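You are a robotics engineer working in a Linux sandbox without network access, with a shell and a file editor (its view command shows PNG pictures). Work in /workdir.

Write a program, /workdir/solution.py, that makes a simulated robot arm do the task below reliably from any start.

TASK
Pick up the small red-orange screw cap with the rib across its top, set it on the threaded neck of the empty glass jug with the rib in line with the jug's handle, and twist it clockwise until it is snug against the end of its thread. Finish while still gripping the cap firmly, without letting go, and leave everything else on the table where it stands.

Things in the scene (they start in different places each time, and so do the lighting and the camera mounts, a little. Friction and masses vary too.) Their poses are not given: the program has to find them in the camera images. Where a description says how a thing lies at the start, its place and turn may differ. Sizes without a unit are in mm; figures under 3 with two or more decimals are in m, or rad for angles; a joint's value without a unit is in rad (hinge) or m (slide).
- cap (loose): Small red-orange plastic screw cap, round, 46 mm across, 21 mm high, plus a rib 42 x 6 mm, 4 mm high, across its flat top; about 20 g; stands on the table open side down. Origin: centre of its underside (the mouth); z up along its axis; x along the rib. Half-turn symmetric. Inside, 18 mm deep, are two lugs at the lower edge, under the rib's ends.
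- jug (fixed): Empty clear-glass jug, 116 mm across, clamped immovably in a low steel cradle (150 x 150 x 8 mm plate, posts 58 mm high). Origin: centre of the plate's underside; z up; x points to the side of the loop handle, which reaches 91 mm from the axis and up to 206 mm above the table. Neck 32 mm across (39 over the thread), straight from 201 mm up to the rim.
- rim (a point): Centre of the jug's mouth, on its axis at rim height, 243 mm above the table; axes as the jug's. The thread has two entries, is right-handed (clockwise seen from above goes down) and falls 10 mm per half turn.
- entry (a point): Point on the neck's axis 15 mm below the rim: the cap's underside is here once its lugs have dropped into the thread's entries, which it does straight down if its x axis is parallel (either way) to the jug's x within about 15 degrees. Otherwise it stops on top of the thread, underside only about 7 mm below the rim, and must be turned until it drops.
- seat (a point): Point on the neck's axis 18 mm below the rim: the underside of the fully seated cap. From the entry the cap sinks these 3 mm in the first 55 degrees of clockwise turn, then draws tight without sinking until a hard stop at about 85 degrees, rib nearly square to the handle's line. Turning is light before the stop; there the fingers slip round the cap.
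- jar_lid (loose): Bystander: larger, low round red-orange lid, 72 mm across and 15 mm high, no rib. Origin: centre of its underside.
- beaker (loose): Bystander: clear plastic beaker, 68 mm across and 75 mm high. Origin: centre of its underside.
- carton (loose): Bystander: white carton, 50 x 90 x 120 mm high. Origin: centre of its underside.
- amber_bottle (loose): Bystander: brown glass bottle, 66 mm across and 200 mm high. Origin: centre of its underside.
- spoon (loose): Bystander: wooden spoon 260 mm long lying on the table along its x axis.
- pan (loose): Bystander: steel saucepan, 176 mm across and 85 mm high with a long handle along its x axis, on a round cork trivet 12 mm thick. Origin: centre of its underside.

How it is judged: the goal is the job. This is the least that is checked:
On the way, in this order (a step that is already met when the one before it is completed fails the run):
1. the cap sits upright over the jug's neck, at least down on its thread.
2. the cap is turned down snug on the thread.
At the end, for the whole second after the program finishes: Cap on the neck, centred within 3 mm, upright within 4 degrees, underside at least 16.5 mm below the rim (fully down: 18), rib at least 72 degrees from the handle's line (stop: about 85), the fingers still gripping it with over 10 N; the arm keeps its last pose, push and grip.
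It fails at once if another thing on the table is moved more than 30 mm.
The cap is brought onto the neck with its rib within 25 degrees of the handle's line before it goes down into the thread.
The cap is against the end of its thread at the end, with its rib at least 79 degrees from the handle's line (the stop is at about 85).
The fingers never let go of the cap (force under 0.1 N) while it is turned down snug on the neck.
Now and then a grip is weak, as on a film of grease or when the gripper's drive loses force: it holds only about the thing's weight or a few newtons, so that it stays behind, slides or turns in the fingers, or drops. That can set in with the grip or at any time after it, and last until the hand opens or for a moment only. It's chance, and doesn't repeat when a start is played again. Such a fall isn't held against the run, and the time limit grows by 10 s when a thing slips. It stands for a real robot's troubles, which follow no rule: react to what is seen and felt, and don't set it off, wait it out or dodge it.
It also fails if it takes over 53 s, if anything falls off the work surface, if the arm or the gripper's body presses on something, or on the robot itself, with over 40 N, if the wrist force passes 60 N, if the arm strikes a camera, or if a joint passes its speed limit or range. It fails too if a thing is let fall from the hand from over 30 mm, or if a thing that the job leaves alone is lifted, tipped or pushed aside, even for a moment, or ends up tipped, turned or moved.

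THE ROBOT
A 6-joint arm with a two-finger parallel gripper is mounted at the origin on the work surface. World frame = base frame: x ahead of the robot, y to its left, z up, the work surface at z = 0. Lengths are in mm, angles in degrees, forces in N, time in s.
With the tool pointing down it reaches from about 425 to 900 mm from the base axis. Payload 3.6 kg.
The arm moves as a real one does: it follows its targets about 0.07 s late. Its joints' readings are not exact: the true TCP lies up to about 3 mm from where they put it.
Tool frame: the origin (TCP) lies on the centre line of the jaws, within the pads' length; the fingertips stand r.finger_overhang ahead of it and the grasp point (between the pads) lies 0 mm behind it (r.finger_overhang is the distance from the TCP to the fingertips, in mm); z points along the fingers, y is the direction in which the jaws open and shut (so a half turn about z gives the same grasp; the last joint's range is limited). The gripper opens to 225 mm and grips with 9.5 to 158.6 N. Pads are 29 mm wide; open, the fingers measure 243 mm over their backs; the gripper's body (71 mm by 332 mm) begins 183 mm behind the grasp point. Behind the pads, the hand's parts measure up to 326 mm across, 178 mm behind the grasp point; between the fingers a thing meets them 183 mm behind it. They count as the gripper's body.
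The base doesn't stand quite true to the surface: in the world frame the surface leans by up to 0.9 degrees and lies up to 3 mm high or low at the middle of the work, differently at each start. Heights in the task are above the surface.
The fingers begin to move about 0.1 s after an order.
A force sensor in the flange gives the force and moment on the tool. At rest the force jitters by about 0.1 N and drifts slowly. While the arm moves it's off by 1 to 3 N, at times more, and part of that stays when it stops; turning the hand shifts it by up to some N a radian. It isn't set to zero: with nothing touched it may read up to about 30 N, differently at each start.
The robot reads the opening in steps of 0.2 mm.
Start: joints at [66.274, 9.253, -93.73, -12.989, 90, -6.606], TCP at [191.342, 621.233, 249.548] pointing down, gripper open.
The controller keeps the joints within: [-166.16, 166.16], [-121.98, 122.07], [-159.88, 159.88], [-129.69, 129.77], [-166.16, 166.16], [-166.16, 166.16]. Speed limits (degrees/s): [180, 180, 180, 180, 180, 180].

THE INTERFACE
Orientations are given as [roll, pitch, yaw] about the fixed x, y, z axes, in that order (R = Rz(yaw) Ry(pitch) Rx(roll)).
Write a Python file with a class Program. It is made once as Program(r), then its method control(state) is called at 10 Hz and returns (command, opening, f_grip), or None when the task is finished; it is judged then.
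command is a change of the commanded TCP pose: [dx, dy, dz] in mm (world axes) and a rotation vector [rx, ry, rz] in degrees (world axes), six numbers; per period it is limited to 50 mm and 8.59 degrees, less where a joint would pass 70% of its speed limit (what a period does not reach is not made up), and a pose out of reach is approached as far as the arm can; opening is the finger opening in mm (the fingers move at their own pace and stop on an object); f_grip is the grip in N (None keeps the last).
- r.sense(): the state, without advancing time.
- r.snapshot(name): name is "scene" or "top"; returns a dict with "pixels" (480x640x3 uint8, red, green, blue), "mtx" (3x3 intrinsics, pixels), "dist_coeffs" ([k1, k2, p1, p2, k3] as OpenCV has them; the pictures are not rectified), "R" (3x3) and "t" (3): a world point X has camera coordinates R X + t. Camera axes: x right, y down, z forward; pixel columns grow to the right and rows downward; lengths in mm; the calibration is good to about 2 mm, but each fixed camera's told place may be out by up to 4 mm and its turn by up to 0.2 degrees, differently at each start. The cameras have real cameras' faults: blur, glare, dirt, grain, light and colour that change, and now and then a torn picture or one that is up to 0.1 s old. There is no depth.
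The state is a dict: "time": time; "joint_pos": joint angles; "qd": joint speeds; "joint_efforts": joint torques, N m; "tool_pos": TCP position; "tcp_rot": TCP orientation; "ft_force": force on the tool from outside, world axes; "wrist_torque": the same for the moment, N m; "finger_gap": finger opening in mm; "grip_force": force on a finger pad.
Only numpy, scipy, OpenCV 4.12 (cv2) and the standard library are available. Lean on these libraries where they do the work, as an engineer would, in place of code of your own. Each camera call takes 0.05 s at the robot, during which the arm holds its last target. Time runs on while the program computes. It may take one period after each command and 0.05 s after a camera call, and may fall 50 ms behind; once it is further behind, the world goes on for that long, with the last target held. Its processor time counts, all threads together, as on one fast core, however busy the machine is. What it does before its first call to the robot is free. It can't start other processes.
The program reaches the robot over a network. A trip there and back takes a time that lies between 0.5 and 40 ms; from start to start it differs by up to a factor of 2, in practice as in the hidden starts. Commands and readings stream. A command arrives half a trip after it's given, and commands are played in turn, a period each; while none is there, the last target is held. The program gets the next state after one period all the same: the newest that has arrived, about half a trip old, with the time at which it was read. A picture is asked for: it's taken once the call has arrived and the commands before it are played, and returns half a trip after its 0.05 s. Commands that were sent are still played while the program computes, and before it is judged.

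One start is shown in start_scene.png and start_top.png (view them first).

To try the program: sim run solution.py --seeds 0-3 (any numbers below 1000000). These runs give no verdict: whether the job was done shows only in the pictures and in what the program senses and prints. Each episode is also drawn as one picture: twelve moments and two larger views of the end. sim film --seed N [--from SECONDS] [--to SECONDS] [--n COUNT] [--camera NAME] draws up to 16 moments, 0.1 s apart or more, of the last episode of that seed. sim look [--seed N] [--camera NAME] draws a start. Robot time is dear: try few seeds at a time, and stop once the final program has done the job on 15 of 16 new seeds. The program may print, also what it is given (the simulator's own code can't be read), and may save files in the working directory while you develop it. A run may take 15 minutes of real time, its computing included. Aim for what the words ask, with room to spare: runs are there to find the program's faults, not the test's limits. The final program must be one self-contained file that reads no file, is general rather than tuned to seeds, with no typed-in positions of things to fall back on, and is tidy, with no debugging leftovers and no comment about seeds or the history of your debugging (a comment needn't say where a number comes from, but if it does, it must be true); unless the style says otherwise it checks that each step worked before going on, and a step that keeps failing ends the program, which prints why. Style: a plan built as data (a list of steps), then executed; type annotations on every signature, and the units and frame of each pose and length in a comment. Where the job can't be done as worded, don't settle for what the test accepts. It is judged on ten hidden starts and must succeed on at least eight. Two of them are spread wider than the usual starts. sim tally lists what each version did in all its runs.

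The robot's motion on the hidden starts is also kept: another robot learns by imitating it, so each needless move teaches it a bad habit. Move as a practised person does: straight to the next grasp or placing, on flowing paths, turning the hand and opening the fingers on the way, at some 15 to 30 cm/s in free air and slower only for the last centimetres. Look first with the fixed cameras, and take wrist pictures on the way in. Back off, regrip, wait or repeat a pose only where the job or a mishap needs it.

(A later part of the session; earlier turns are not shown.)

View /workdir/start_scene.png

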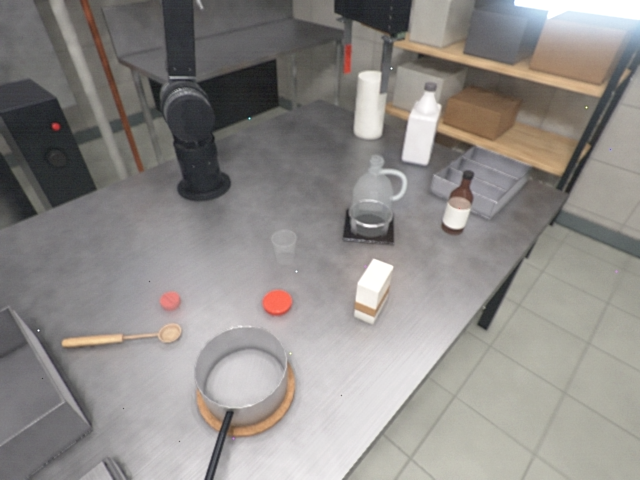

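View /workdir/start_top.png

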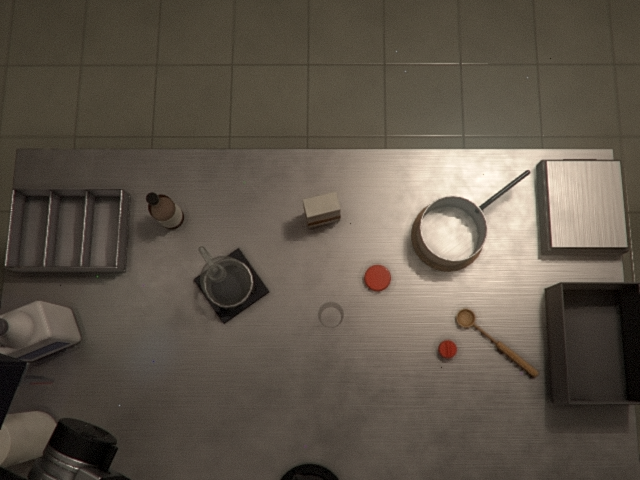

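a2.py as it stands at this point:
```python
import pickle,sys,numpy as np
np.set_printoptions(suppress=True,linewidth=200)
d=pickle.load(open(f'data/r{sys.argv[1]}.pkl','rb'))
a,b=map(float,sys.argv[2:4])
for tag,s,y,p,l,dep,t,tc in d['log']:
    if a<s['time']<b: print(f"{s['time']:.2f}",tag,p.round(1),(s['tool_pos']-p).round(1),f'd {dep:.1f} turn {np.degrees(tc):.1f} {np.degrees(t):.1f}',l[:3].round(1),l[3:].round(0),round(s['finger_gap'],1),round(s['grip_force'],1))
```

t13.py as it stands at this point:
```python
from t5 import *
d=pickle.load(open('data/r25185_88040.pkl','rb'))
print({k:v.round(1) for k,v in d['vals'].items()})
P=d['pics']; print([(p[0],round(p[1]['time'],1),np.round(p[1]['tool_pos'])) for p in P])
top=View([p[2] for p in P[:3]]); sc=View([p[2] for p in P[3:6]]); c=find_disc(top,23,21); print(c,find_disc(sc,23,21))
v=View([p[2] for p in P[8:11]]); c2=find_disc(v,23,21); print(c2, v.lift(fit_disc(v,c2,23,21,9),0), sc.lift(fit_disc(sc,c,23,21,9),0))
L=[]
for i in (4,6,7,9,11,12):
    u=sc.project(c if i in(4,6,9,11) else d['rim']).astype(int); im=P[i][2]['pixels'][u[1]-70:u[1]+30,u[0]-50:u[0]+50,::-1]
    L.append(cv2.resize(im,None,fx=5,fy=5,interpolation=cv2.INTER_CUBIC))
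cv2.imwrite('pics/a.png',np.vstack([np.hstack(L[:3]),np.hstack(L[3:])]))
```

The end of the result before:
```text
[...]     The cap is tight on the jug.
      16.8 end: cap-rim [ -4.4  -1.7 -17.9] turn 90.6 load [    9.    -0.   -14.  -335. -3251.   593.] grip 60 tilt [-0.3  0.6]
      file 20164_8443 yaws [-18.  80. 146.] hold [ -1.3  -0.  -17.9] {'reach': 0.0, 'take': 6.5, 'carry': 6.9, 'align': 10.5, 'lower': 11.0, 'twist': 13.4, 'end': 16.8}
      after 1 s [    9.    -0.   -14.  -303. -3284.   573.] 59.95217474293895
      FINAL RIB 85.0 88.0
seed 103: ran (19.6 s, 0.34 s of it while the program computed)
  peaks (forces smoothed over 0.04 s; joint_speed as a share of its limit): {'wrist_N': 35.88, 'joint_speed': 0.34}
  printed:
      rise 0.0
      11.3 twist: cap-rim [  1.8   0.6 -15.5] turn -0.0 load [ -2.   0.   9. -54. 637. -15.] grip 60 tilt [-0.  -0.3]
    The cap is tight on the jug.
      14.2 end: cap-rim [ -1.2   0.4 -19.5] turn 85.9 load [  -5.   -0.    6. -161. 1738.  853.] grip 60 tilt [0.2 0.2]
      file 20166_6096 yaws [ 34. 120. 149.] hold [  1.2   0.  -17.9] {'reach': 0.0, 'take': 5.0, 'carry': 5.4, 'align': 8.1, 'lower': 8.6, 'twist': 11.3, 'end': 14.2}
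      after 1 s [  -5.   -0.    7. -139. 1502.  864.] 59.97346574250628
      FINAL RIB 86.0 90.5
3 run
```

```bash
cd /workdir && python3 a2.py 20166_6096 11.1 15 | cut -c1-150;  python3 a2.py 20164_8443 13.0 17 | cut -c1-150
```

```text
11.18 lower [513.2 236.7 242.8] [0.  0.7 1.3] d 15.4 turn 0.0 -0.0 [-1.8 -0.   8.1] [-37. 559.  -8.] 44.9 60.0
11.28 twist [513.2 236.7 242.9] [0.2 0.8 1.1] d 15.5 turn 2.0 -0.0 [-1.8  0.2  9.2] [-54. 637. -15.] 44.9 60.0
11.38 twist [513.2 236.7 242.9] [-0.2  0.7  0.6] d 16.1 turn 6.0 0.3 [-0.6  2.2  1.3] [476.   8.  39.] 45.6 16.0
11.47 twist [513.1 236.6 242.8] [-0.3  0.8  0.5] d 16.3 turn 11.0 2.5 [0.3 1.9 1.2] [351. -58.  20.] 45.6 16.0
11.57 twist [513.  236.5 242.7] [-0.4  0.8  0.3] d 16.5 turn 16.0 6.5 [-0.3  1.3  1.3] [124. -53.  45.] 45.6 16.0
11.68 twist [512.9 236.4 242.6] [-0.5  0.8  0.1] d 16.8 turn 21.0 11.4 [0.  0.  1.9] [-16. -60.   5.] 45.6 16.0
11.78 twist [512.9 236.4 242.6] [-0.5  0.8 -0.1] d 17.0 turn 26.0 16.4 [-0.1 -0.1  0.9] [ -35. -125.   16.] 45.6 16.0
11.88 twist [512.8 236.3 242.5] [-0.5  0.8 -0.3] d 17.3 turn 31.0 21.4 [ 0.6 -0.4 -0. ] [ -90. -202.   10.] 45.6 16.0
11.97 twist [512.7 236.3 242.4] [-0.6  0.8 -0.5] d 17.6 turn 36.0 26.3 [0.4 0.1 0.4] [-105. -290.   21.] 45.6 16.0
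12.07 twist [512.6 236.2 242.3] [-0.7  0.8 -0.6] d 17.8 turn 41.0 31.3 [ 1.  -0.  -0.3] [-118. -354.   45.] 45.6 16.0
12.18 twist [512.5 236.2 242.3] [-0.7  0.8 -0.8] d 18.1 turn 46.0 36.3 [ 0.1 -0.5 -0.4] [-342. -233.   38.] 45.6 16.0
12.28 twist [512.4 236.1 242.2] [-0.8  0.7 -1.1] d 18.4 turn 51.0 41.3 [-0.7 -0.9  0.5] [-675.  141.   59.] 45.6 16.0
12.38 twist [512.2 236.1 242.1] [-0.9  0.6 -1.3] d 18.7 turn 56.0 46.3 [-1.4 -1.2  1.6] [-638.  464.   51.] 45.6 16.0
12.47 twist [512.1 236.1 242. ] [-1.   0.6 -1.5] d 19.0 turn 61.0 51.3 [-2.1 -1.3  1.9] [-782.  823.   71.] 45.6 16.0
12.57 twist [511.8 235.9 242. ] [-0.9  0.6 -1.7] d 19.3 turn 66.0 56.3 [-7.9 -4.7  7.4] [-1692.  2728.   136.] 45.6 16.0
12.68 twist [511.5 235.9 242.2] [-0.7  0.7 -2.1] d 19.4 turn 68.1 61.3 [-18.7  -6.   17.8] [-2298.  6841.   216.] 45.6 16.0
12.78 twist [511.  236.  242.5] [-0.3  0.7 -2.5] d 19.5 turn 68.5 65.8 [-25.9  -2.6  21.3] [-890. 9250.  191.] 45.6 16.0
12.88 twist [510.5 236.2 242.9] [ 0.   0.6 -3. ] d 19.6 turn 68.9 67.8 [-26.2   0.6  21.9] [ 248. 9380.  154.] 45.6 16.0
12.97 twist [510.  236.4 243.2] [ 0.5  0.5 -3.3] d 19.6 turn 69.6 68.5 [-25.6   0.   20.4] [ -18. 9050.  160.] 45.4 16.0
13.07 twist [509.6 236.6 243.5] [ 0.9  0.4 -3.6] d 19.6 turn 70.4 68.9 [-25.   -0.7  20.3] [-178. 8970.  194.] 45.4 15.9
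13.18 twist [509.  236.7 243.6] [ 1.4  0.3 -3.6] d 19.5 turn 72.7 69.6 [-21.3   0.1  14.7] [-161. 7615.  171.] 45.4 15.9
13.28 twist [508.6 236.8 243.5] [ 1.7  0.1 -3.4] d 19.5 turn 76.5 70.7 [-16.   -0.6   9.8] [-231. 5638.  197.] 45.4 16.0
13.38 twist [508.1 236.9 243.3] [ 2.   0.1 -3.2] d 19.4 turn 79.5 73.1 [-14.5  -0.2   8.7] [-269. 5276.  198.] 45.4 16.0
13.47 twist [507.8 237.  243.2] [ 2.1  0.1 -3.1] d 19.4 turn 81.8 76.6 [-12.    0.3   8.2] [  19. 4421.  160.] 44.7 60.0
13.57 twist [507.4 237.  243. ] [ 2.2  0.1 -2.9] d 19.4 turn 83.5 79.5 [-11.   -0.1   6.6] [ -25. 3583.  148.] 44.7 60.0
13.68 twist [507.2 237.1 243. ] [ 2.3 -0.  -2.9] d 19.4 turn 84.8 81.9 [-10.4  -1.2   8.4] [-284. 3612.  218.] 44.7 60.0
13.78 twist [506.9 237.1 243. ] [ 2.3 -0.2 -2.9] d 19.5 turn 86.1 83.5 [-12.   -3.    9.9] [-918. 4142.  378.] 44.7 60.0
13.88 twist [506.7 237.1 242.9] [ 2.4 -0.2 -2.9] d 19.5 turn 86.1 84.8 [-10.7  -2.9   9.1] [-882. 3778.  761.] 44.7 60.0
13.97 twist [506.4 237.1 242.8] [ 2.4 -0.3 -2.8] d 19.5 turn 86.1 85.8 [-8.6 -1.   6.8] [-432. 2977. 1003.] 44.7 60.0
14.07 twist [506.3 237.1 242.7] [ 2.6 -0.3 -2.6] d 19.4 turn 86.1 85.9 [-6.4 -0.6  6.2] [-257. 2166.  890.] 44.7 60.0
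14.18 end [506.3 237.1 242.7] [ 2.5 -0.3 -2.7] d 19.5 turn 86.1 85.9 [-5.3 -0.4  6.3] [-161. 1738.  853.] 44.7 60.0
13.09 lower [472.  189.8 247. ] [0.1 0.6 1.9] d 13.5 turn 0.0 -0.0 [-0.2  0.2  0.1] [-238.   20.   -6.] 44.5 60.0
13.19 lower [472.  189.8 246.5] [0.1 0.6 1.8] d 14.2 turn 0.0 -0.0 [-0.8 -0.   1.3] [-215.   89.   -7.] 44.5 60.0
13.29 lower [472.  189.8 246.3] [0.4 0.5 1.7] d 14.5 turn 0.0 -0.0 [-2.8 -0.5  7. ] [-509.  810.  -27.] 44.5 60.0
13.39 twist [472.  189.8 246.5] [0.6 0.3 1.3] d 14.5 turn 2.0 -0.0 [-7.7 -2.3 13.1] [-1105.  2582.   -50.] 44.5 60.0
13.49 twist [472.1 189.8 246.5] [0.4 0.2 0.9] d 15.1 turn 6.0 0.1 [-0.6  0.   2.8] [-263.  -92.   17.] 44.9 16.0
13.59 twist [472.1 189.9 246.4] [0.2 0.1 0.8] d 15.2 turn 11.0 2.0 [-0.2 -0.5  2. ] [-415. -198.    9.] 44.9 16.0
13.69 twist [472.2 189.9 246.3] [ 0.1 -0.   0.7] d 15.3 turn 16.0 5.8 [ 0.4 -2.3  1.1] [-901. -266.   11.] 44.9 16.0
13.79 twist [472.3 189.9 246.3] [-0.1 -0.1  0.7] d 15.4 turn 21.0 10.6 [-0.  -1.7  0.2] [-794. -100.  -11.] 44.9 16.0
13.89 twist [472.4 189.9 246.2] [-0.1 -0.2  0.7] d 15.5 turn 26.0 15.6 [-0.1 -1.5  0.5] [-828.   29.  -32.] 44.9 16.0
13.99 twist [472.5 189.9 246.2] [-0.2 -0.2  0.6] d 15.6 turn 31.0 20.6 [-1.  -2.2 -0.8] [-986.  379.  -31.] 44.9 16.0
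14.09 twist [472.6 189.8 246. ] [-0.2 -0.3  0.4] d 16.0 turn 36.0 25.6 [-2.9 -3.2  0.1] [-1386.  1140.   -34.] 44.9 16.0
14.19 twist [472.5 189.7 245.9] [-0.2 -0.4  0.4] d 16.1 turn 41.0 30.6 [-5.5 -3.9 -0.4] [-1617.  1828.   -48.] 44.9 16.0
14.29 twist [472.6 189.7 245.7] [-0.3 -0.4  0.3] d 16.4 turn 46.0 35.6 [-4.  -2.   0.7] [-1245.  1410.   -68.] 44.9 16.0
14.39 twist [472.6 189.6 245.6] [-0.5 -0.4  0. ] d 16.8 turn 51.0 40.6 [-4.4 -2.3  0.3] [-1146.  1516.   -68.] 44.9 16.0
14.49 twist [472.6 189.5 245.4] [-0.6 -0.3 -0.1] d 17.0 turn 56.0 45.6 [-5.3 -2.6  0.5] [-1260.  1929.   -72.] 44.9 16.0
14.59 twist [472.5 189.4 245.3] [-0.6 -0.2 -0.2] d 17.3 turn 61.0 50.6 [-5.8 -2.2  0.2] [-1163.  1995.   -93.] 44.9 16.0
14.69 twist [472.5 189.3 245.2] [-0.6 -0.1 -0.2] d 17.4 turn 66.0 55.6 [-6.6 -1.   0.4] [-1010.  2414.   -89.] 44.9 16.0
14.79 twist [472.3 189.3 245. ] [-0.6 -0.1 -0.2] d 17.6 turn 71.0 60.6 [-8.7 -1.3  0.5] [-877. 3125. -100.] 44.9 16.0
14.89 twist [472.1 189.1 244.7] [-0.4  0.  -0.1] d 17.8 turn 76.0 65.6 [-13.2  -2.8   3.6] [-1299.  4489.   -89.] 44.9 16.0
14.99 twist [471.7 189.  244.4] [-0.   0.1  0.2] d 17.8 turn 79.4 70.6 [-14.6  -2.2   4.7] [-1226.  5255.  -116.] 45.2 16.0
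15.09 twist [471.  188.9 243.9] [0.6 0.3 0.6] d 17.9 turn 80.5 75.4 [-24.4  -4.    7. ] [-2027.  8926.   -46.] 44.5 60.0
15.19 twist [470.4 188.8 243.7] [1.2 0.3 0.7] d 18.0 turn 81.0 78.8 [-26.   -5.6  12.4] [-2131.  9476.  -140.] 44.5 60.0
15.29 twist [469.7 188.7 243.4] [1.8 0.5 0.9] d 18.0 turn 81.5 80.3 [-28.1  -5.   12.7] [-2083.  9848.  -134.] 44.5 60.0
15.39 twist [469.3 188.7 243.5] [2.2 0.5 0.9] d 18.1 turn 82.2 81.0 [-21.7  -4.1  15.3] [-1486.  7760.  -146.] 44.5 60.0
15.49 twist [469.  188.7 243.8] [2.3 0.5 0.5] d 18.1 turn 83.0 81.5 [-18.1  -3.3  17.7] [-1300.  6364.   -76.] 44.5 60.0
15.59 twist [468.9 188.7 244.2] [2.4 0.4 0. ] d 18.1 turn 83.6 82.2 [-15.9  -2.4  20. ] [-1098.  5571.  -119.] 44.5 60.0
15.69 twist [468.8 188.7 244.8] [ 2.4  0.4 -0.6] d 18.2 turn 84.2 82.9 [-14.8  -2.2  21.4] [-1119.  5080.  -120.] 44.5 60.0
15.79 twist [468.8 188.7 245.5] [ 2.4  0.3 -1.3] d 18.2 turn 84.8 83.5 [-13.7  -2.8  22.4] [-1135.  4782.  -104.] 44.5 60.0
15.89 twist [468.8 188.8 246.2] [ 2.3  0.3 -2. ] d 18.2 turn 85.4 84.2 [-12.7  -2.3  23. ] [-1115.  4680.  -100.] 44.5 60.0
15.99 twist [468.9 188.8 246.9] [ 2.3  0.3 -2.7] d 18.2 turn 85.9 84.7 [-13.7  -2.2  23. ] [-1186.  4620.  -114.] 44.5 60.0
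16.09 twist [468.8 188.8 247.1] [ 2.3  0.2 -2.9] d 18.2 turn 87.2 85.3 [-8.1 -0.8 13. ] [-493. 2870. -100.] 44.5 60.0
16.19 twist [468.8 188.8 247.1] [ 2.1  0.2 -2.8] d 18.1 turn 88.5 85.9 [-3.7  1.1  2.8] [  30. 1099.  -63.] 44.5 60.0
16.29 twist [468.7 188.8 246.9] [ 1.6  0.1 -2.5] d 18.1 turn 89.8 87.1 [ 1.5  2.2 -5.6] [ 453. -892.  -92.] 44.5 60.0
16.39 twist [468.8 188.6 246.2] [ 0.9 -0.  -1.7] d 17.9 turn 90.7 88.4 [ 12.   -2.1 -16.7] [ -988. -4380.   148.] 44.5 59.9
16.49 twist [468.8 188.4 245.6] [ 0.8  0.  -1.1] d 17.9 turn 90.7 89.6 [ 10.3  -2.  -15.1] [ -940. -3902.   485.] 44.5 59.9
16.59 twist [468.7 188.2 245. ] [ 0.8  0.2 -0.5] d 17.9 turn 90.7 90.4 [ 10.   -1.  -15.1] [ -651. -3489.   707.] 44.5 60.0
16.69 twist [468.7 188.1 244.4] [0.8 0.3 0.1] d 17.9 turn 90.7 90.6 [  9.   -0.5 -14.3] [ -413. -3253.   605.] 44.5 60.0
16.79 end [468.7 188.1 244.4] [0.8 0.3 0.1] d 17.9 turn 90.7 90.6 [  9.1  -0.1 -14. ] [ -335. -3251.   593.] 44.5 60.0
```

```bash
cd /workdir && md5sum solution.py && sim run solution.py --seeds 200-207
```

```text
e51b0a99461ad80b460d556da82d795b  solution.py
seed 200: ran (19.28 s, 0.33 s of it while the program computed)
  peaks (forces smoothed over 0.04 s; joint_speed as a share of its limit): {'wrist_N': 32.94, 'joint_speed': 0.28}
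  printed:
    The cap is tight on the jug.
seed 201: ran (14.35 s, 0.2 s of it while the program computed)
  peaks (forces smoothed over 0.04 s; joint_speed as a share of its limit): {'wrist_N': 20.04, 'joint_speed': 0.35}
  printed:
    The cap is tight on the jug.
seed 202: ran (16.82 s, 0.37 s of it while the program computed)
  peaks (forces smoothed over 0.04 s; joint_speed as a share of its limit): {'wrist_N': 16.78, 'joint_speed': 0.47}
  printed:
    The cap is tight on the jug.
seed 203: ran (17.01 s, 0.35 s of it while the program computed)
  peaks (forces smoothed over 0.04 s; joint_speed as a share of its limit): {'wrist_N': 17.25, 'joint_speed': 0.28}
  printed:
    The cap is tight on the jug.
seed 204: ran (15.39 s, 0.28 s of it while the program computed)
  peaks (forces smoothed over 0.04 s; joint_speed as a share of its limit): {'wrist_N': 23.2, 'joint_speed': 0.43}
  printed:
    The cap is tight on the jug.
seed 205: ran (21.47 s, 0.43 s of it while the program computed)
  peaks (forces smoothed over 0.04 s; joint_speed as a share of its limit): {'wrist_N': 21.52, 'joint_speed': 0.45}
  printed:
    carry the cap to the jug: the cap has slipped out of the fingers; next: fetch again.
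    The cap is tight on the jug.
seed 206: ran (17.99 s, 0.23 s of it while the program computed)
  peaks (forces smoothed over 0.04 s; joint_speed as a share of its limit): {'wrist_N': 16.31, 'joint_speed': 0.41}
  printed:
    twist the cap tight: the grip has gone weak; next: back off.
    keep the grip: the grip is still weak; next: renew grip.
    The cap is tight on the jug.
seed 207: ran (17.66 s, 0.3 s of it while the program computed)
  peaks (forces smoothed over 0.04 s; joint_speed as a share of its limit): {'wrist_N': 11.12, 'joint_speed': 0.45}
  printed:
    twist the cap tight: the grip has gone weak; next: back off.
    keep the grip: the grip is still weak; next: renew grip.
    The cap is tight on the jug.
seed 200 drawn, picture: /workdir/pics/film_87_200.png
seed 201 drawn, picture: /workdir/pics/film_87_201.png
seed 202 drawn, picture: /workdir/pics/film_87_202.png
seed 203 drawn, picture: /workdir/pics/film_87_203.png
seed 204 drawn, picture: /workdir/pics/film_87_204.png
seed 205 drawn, picture: /workdir/pics/film_87_205.png
seed 206 drawn, picture: /workdir/pics/film_87_206.png
seed 207 drawn, picture: /workdir/pics/film_87_207.png
8 run
```

```bash
cd /workdir && sim run solution.py --seeds 208-215
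```

```text
seed 208: ran (20.72 s, 0.33 s of it while the program computed)
  peaks (forces smoothed over 0.04 s; joint_speed as a share of its limit): {'wrist_N': 23.58, 'joint_speed': 0.28}
  printed:
    The cap is tight on the jug.
seed 209: ran (15.51 s, 0.32 s of it while the program computed)
  peaks (forces smoothed over 0.04 s; joint_speed as a share of its limit): {'wrist_N': 20.23, 'joint_speed': 0.47}
  printed:
    The cap is tight on the jug.
seed 210: ran (15.0 s, 0.24 s of it while the program computed)
  peaks (forces smoothed over 0.04 s; joint_speed as a share of its limit): {'wrist_N': 19.22, 'joint_speed': 0.43}
  printed:
    The cap is tight on the jug.
seed 211: ran (22.49 s, 0.36 s of it while the program computed)
  peaks (forces smoothed over 0.04 s; joint_speed as a share of its limit): {'wrist_N': 38.13, 'joint_speed': 0.32}
  printed:
    lower the cap into the thread: the cap slides in the fingers; next: grip anew.
    The cap is tight on the jug.
seed 212: ran (19.02 s, 0.26 s of it while the program computed)
  peaks (forces smoothed over 0.04 s; joint_speed as a share of its limit): {'wrist_N': 15.34, 'joint_speed': 0.33}
  printed:
    twist the cap tight: the grip has gone weak; next: back off.
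    keep the grip: the grip is still weak; next: renew grip.
    The cap is tight on the jug.
seed 213: ran (25.2 s, 0.51 s of it while the program computed)
  peaks (forces smoothed over 0.04 s; joint_speed as a share of its limit): {'wrist_N': 30.96, 'joint_speed': 0.33}
  printed:
    carry the cap to the jug: the cap has slipped out of the fingers; next: fetch again.
    twist the cap tight: the grip has gone weak; next: back off.
    keep the grip: the grip is still weak; next: renew grip.
    The cap is tight on the jug.
seed 214: ran (15.17 s, 0.27 s of it while the program computed)
  peaks (forces smoothed over 0.04 s; joint_speed as a share of its limit): {'wrist_N': 37.83, 'joint_speed': 0.38}
  printed:
    The cap is tight on the jug.
seed 215: ran (15.27 s, 0.32 s of it while the program computed)
  peaks (forces smoothed over 0.04 s; joint_speed as a share of its limit): {'wrist_N': 19.68, 'joint_speed': 0.28}
  printed:
    The cap is tight on the jug.
seed 208 drawn, picture: /workdir/pics/film_95_208.png
seed 209 drawn, picture: /workdir/pics/film_95_209.png
seed 210 drawn, picture: /workdir/pics/film_95_210.png
seed 211 drawn, picture: /workdir/pics/film_95_211.png
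seed 212 drawn, picture: /workdir/pics/film_95_212.png
seed 213 drawn, picture: /workdir/pics/film_95_213.png
seed 214 drawn, picture: /workdir/pics/film_95_214.png
seed 215 drawn, picture: /workdir/pics/film_95_215.png
8 run
```

```bash
cd /workdir && python3 - <<'EOF'
import cv2,glob,numpy as np
L=[]
for s in range(200,216):
    im=cv2.imread(glob.glob(f'pics/film_*_{s}.png')[0]); c=im[690:990,760:1080].copy(); c=cv2.resize(c,None,fx=1.4,fy=1.4); cv2.putText(c,str(s),(5,25),0,.8,(0,255,255),2); L.append(c)
cv2.imwrite('pics/a.png',np.vstack([np.hstack(L[i:i+4]) for i in range(0,16,4)]))
EOF
sim tally | tail -14; sim film --seed 211 --from 9 --to 22.4 --n 16 --camera top
```

View /workdir/pics/a.png

```text
versions 1-18: 59 runs
version 19, dev_24-24.py: 1 runs, on seeds 24; peak wrist force 63 N, highest fall 5 mm, largest shift of a thing to be left alone 0 mm
version 20, dev_28-29.py: 3 runs, on seeds 24,28-29; peak wrist force 23 N, highest fall 11 mm, largest shift of a thing to be left alone 0 mm
version 21, dev_20-21.py: 2 runs, on seeds 20-21; peak wrist force 22 N, highest fall 96 mm, largest shift of a thing to be left alone 13 mm
version 22, dev_30-30.py: 1 runs, on seeds 30; peak wrist force 26 N, highest fall 0 mm, largest shift of a thing to be left alone 0 mm
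version 23, dev_31-31.py: 1 runs, on seeds 31; peak wrist force 34 N, highest fall 0 mm, largest shift of a thing to be left alone 0 mm
version 24, dev_32-32.py: 1 runs, on seeds 32; peak wrist force 25 N, highest fall 0 mm, largest shift of a thing to be left alone 0 mm
version 25, dev_33-33.py: 1 runs, on seeds 33; peak wrist force 9 N, highest fall 0 mm, largest shift of a thing to be left alone 0 mm
version 26, dev_34-34.py: 1 runs, on seeds 34; peak wrist force 35 N, highest fall 1 mm, largest shift of a thing to be left alone 0 mm
version 27, solution.py: 4 runs, on seeds 100-103; peak wrist force 39 N, highest fall 0 mm, largest shift of a thing to be left alone 0 mm
version 28, dev_103-103.py: 2 runs, on seeds 101,103; peak wrist force 37 N, highest fall 0 mm, largest shift of a thing to be left alone 0 mm
version 29, dev_101-103.py: 3 runs, on seeds 101-103; peak wrist force 36 N, highest fall 0 mm, largest shift of a thing to be left alone 0 mm
version 30, solution.py as it stands: 16 runs, on seeds 200-215; peak wrist force 38 N, highest fall 0 mm, largest shift of a thing to be left alone 0 mm
picture: /workdir/pics/part_4_211.png
```

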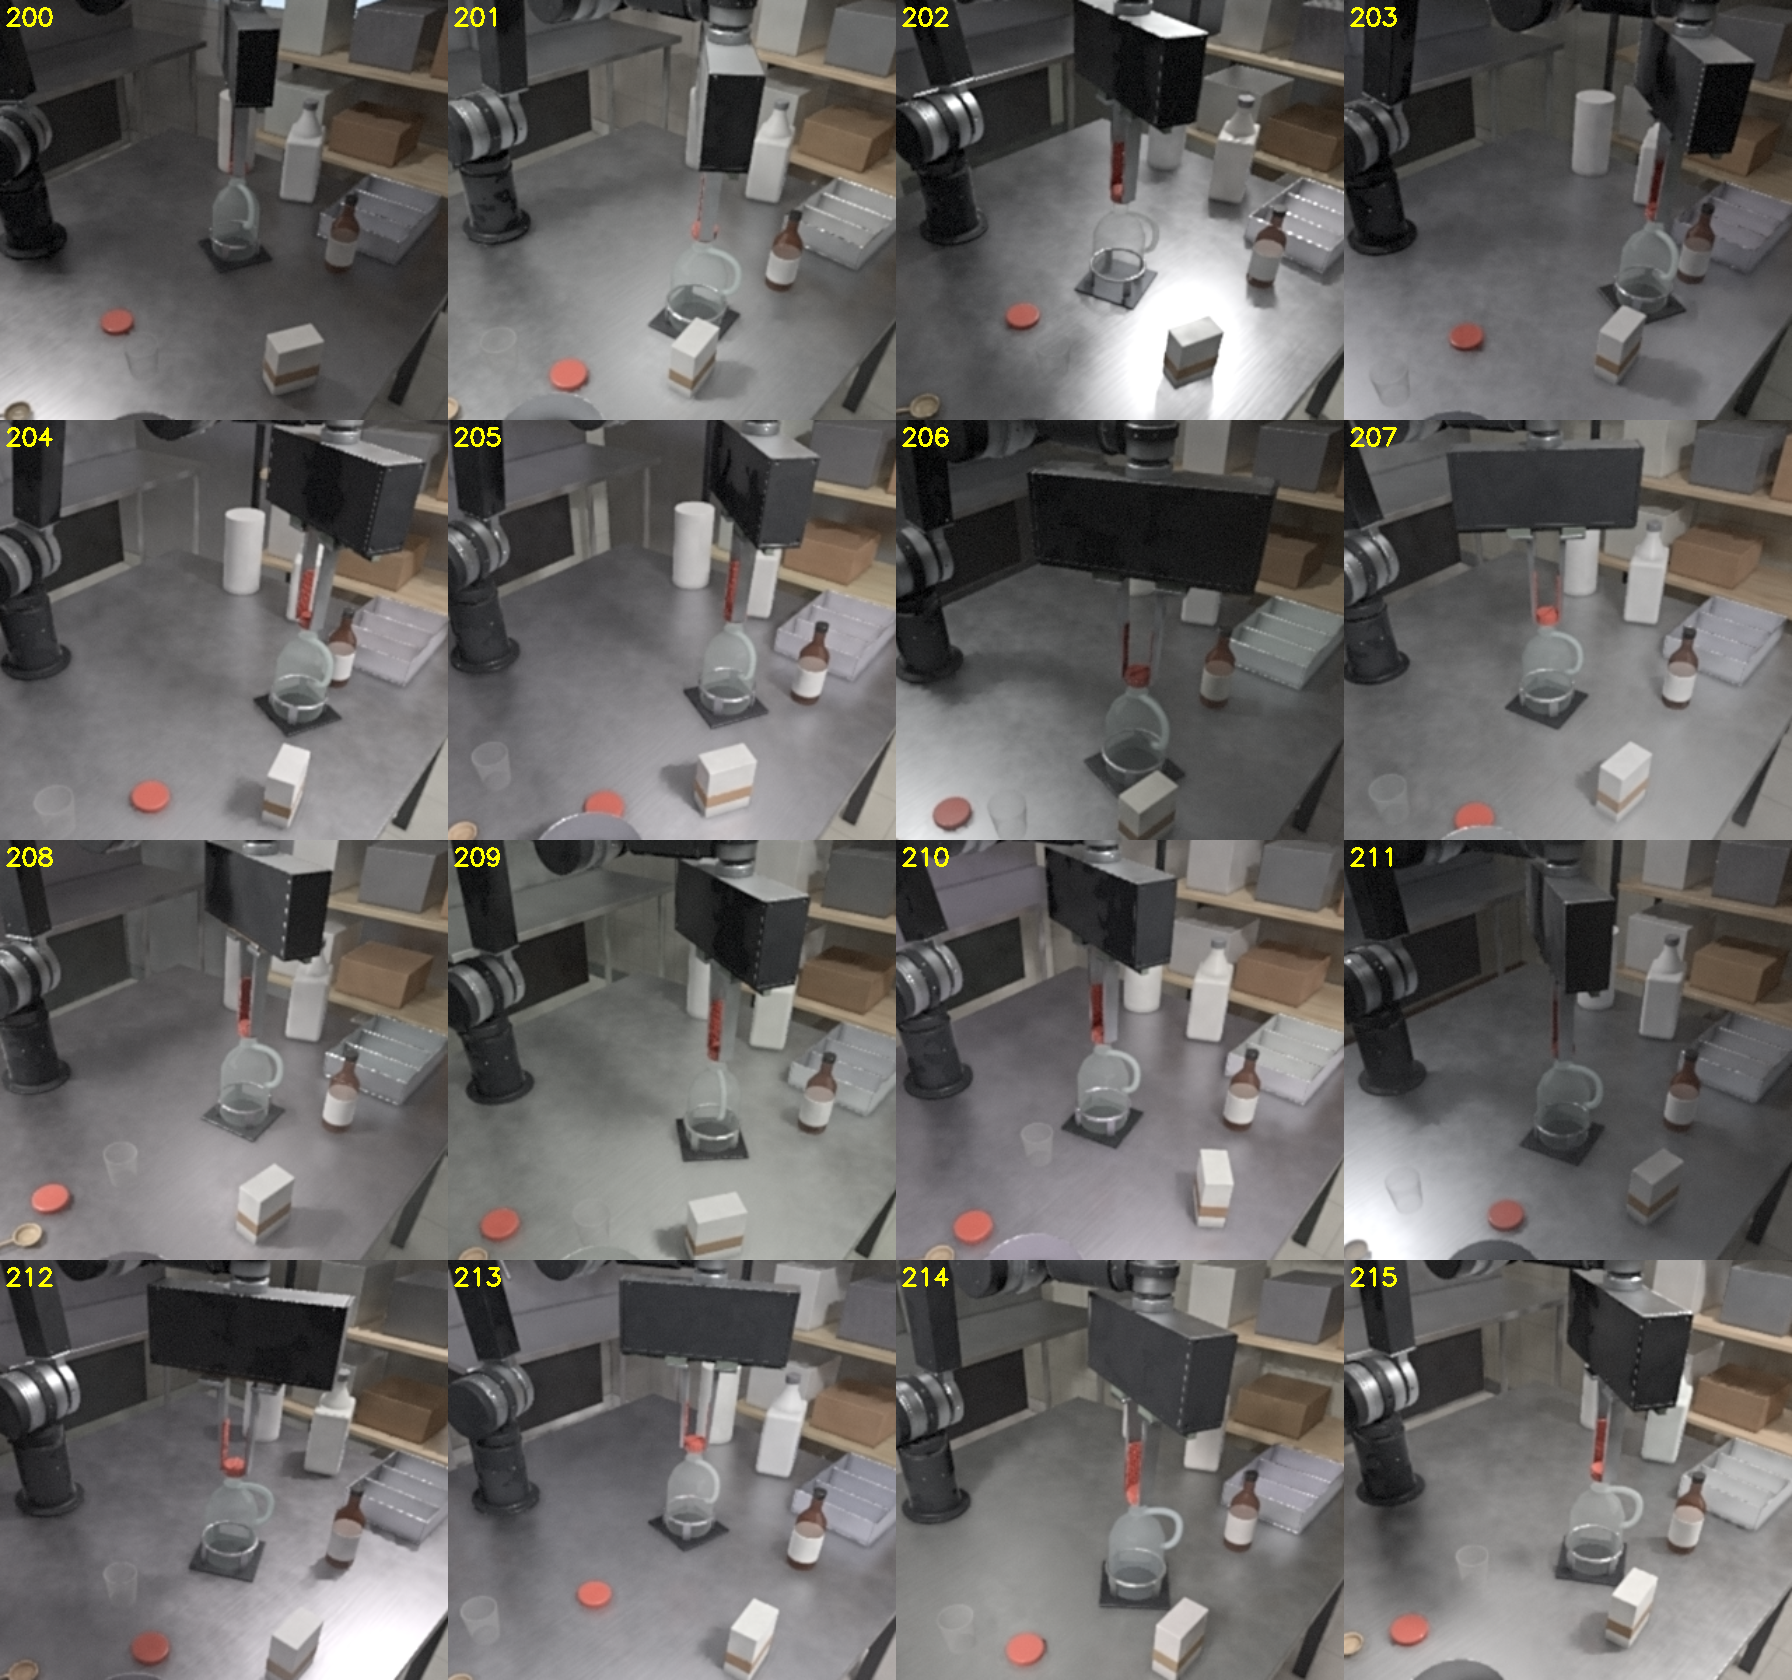

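```bash
cd /workdir && md5sum solution.py && grep -niE "seed|dbg|debug|todo|open\(|pickle" solution.py; grep -n "print(" solution.py; wc -l solution.py
```

```text
e51b0a99461ad80b460d556da82d795b  solution.py
1232:                    print(f"Giving up: could not {step.name}: {failure}.")
1234:                print(f"{step.name}: {failure}; next: {failure.remedy}.")
1236:        print("The cap is tight on the jug.")
1241 solution.py
```

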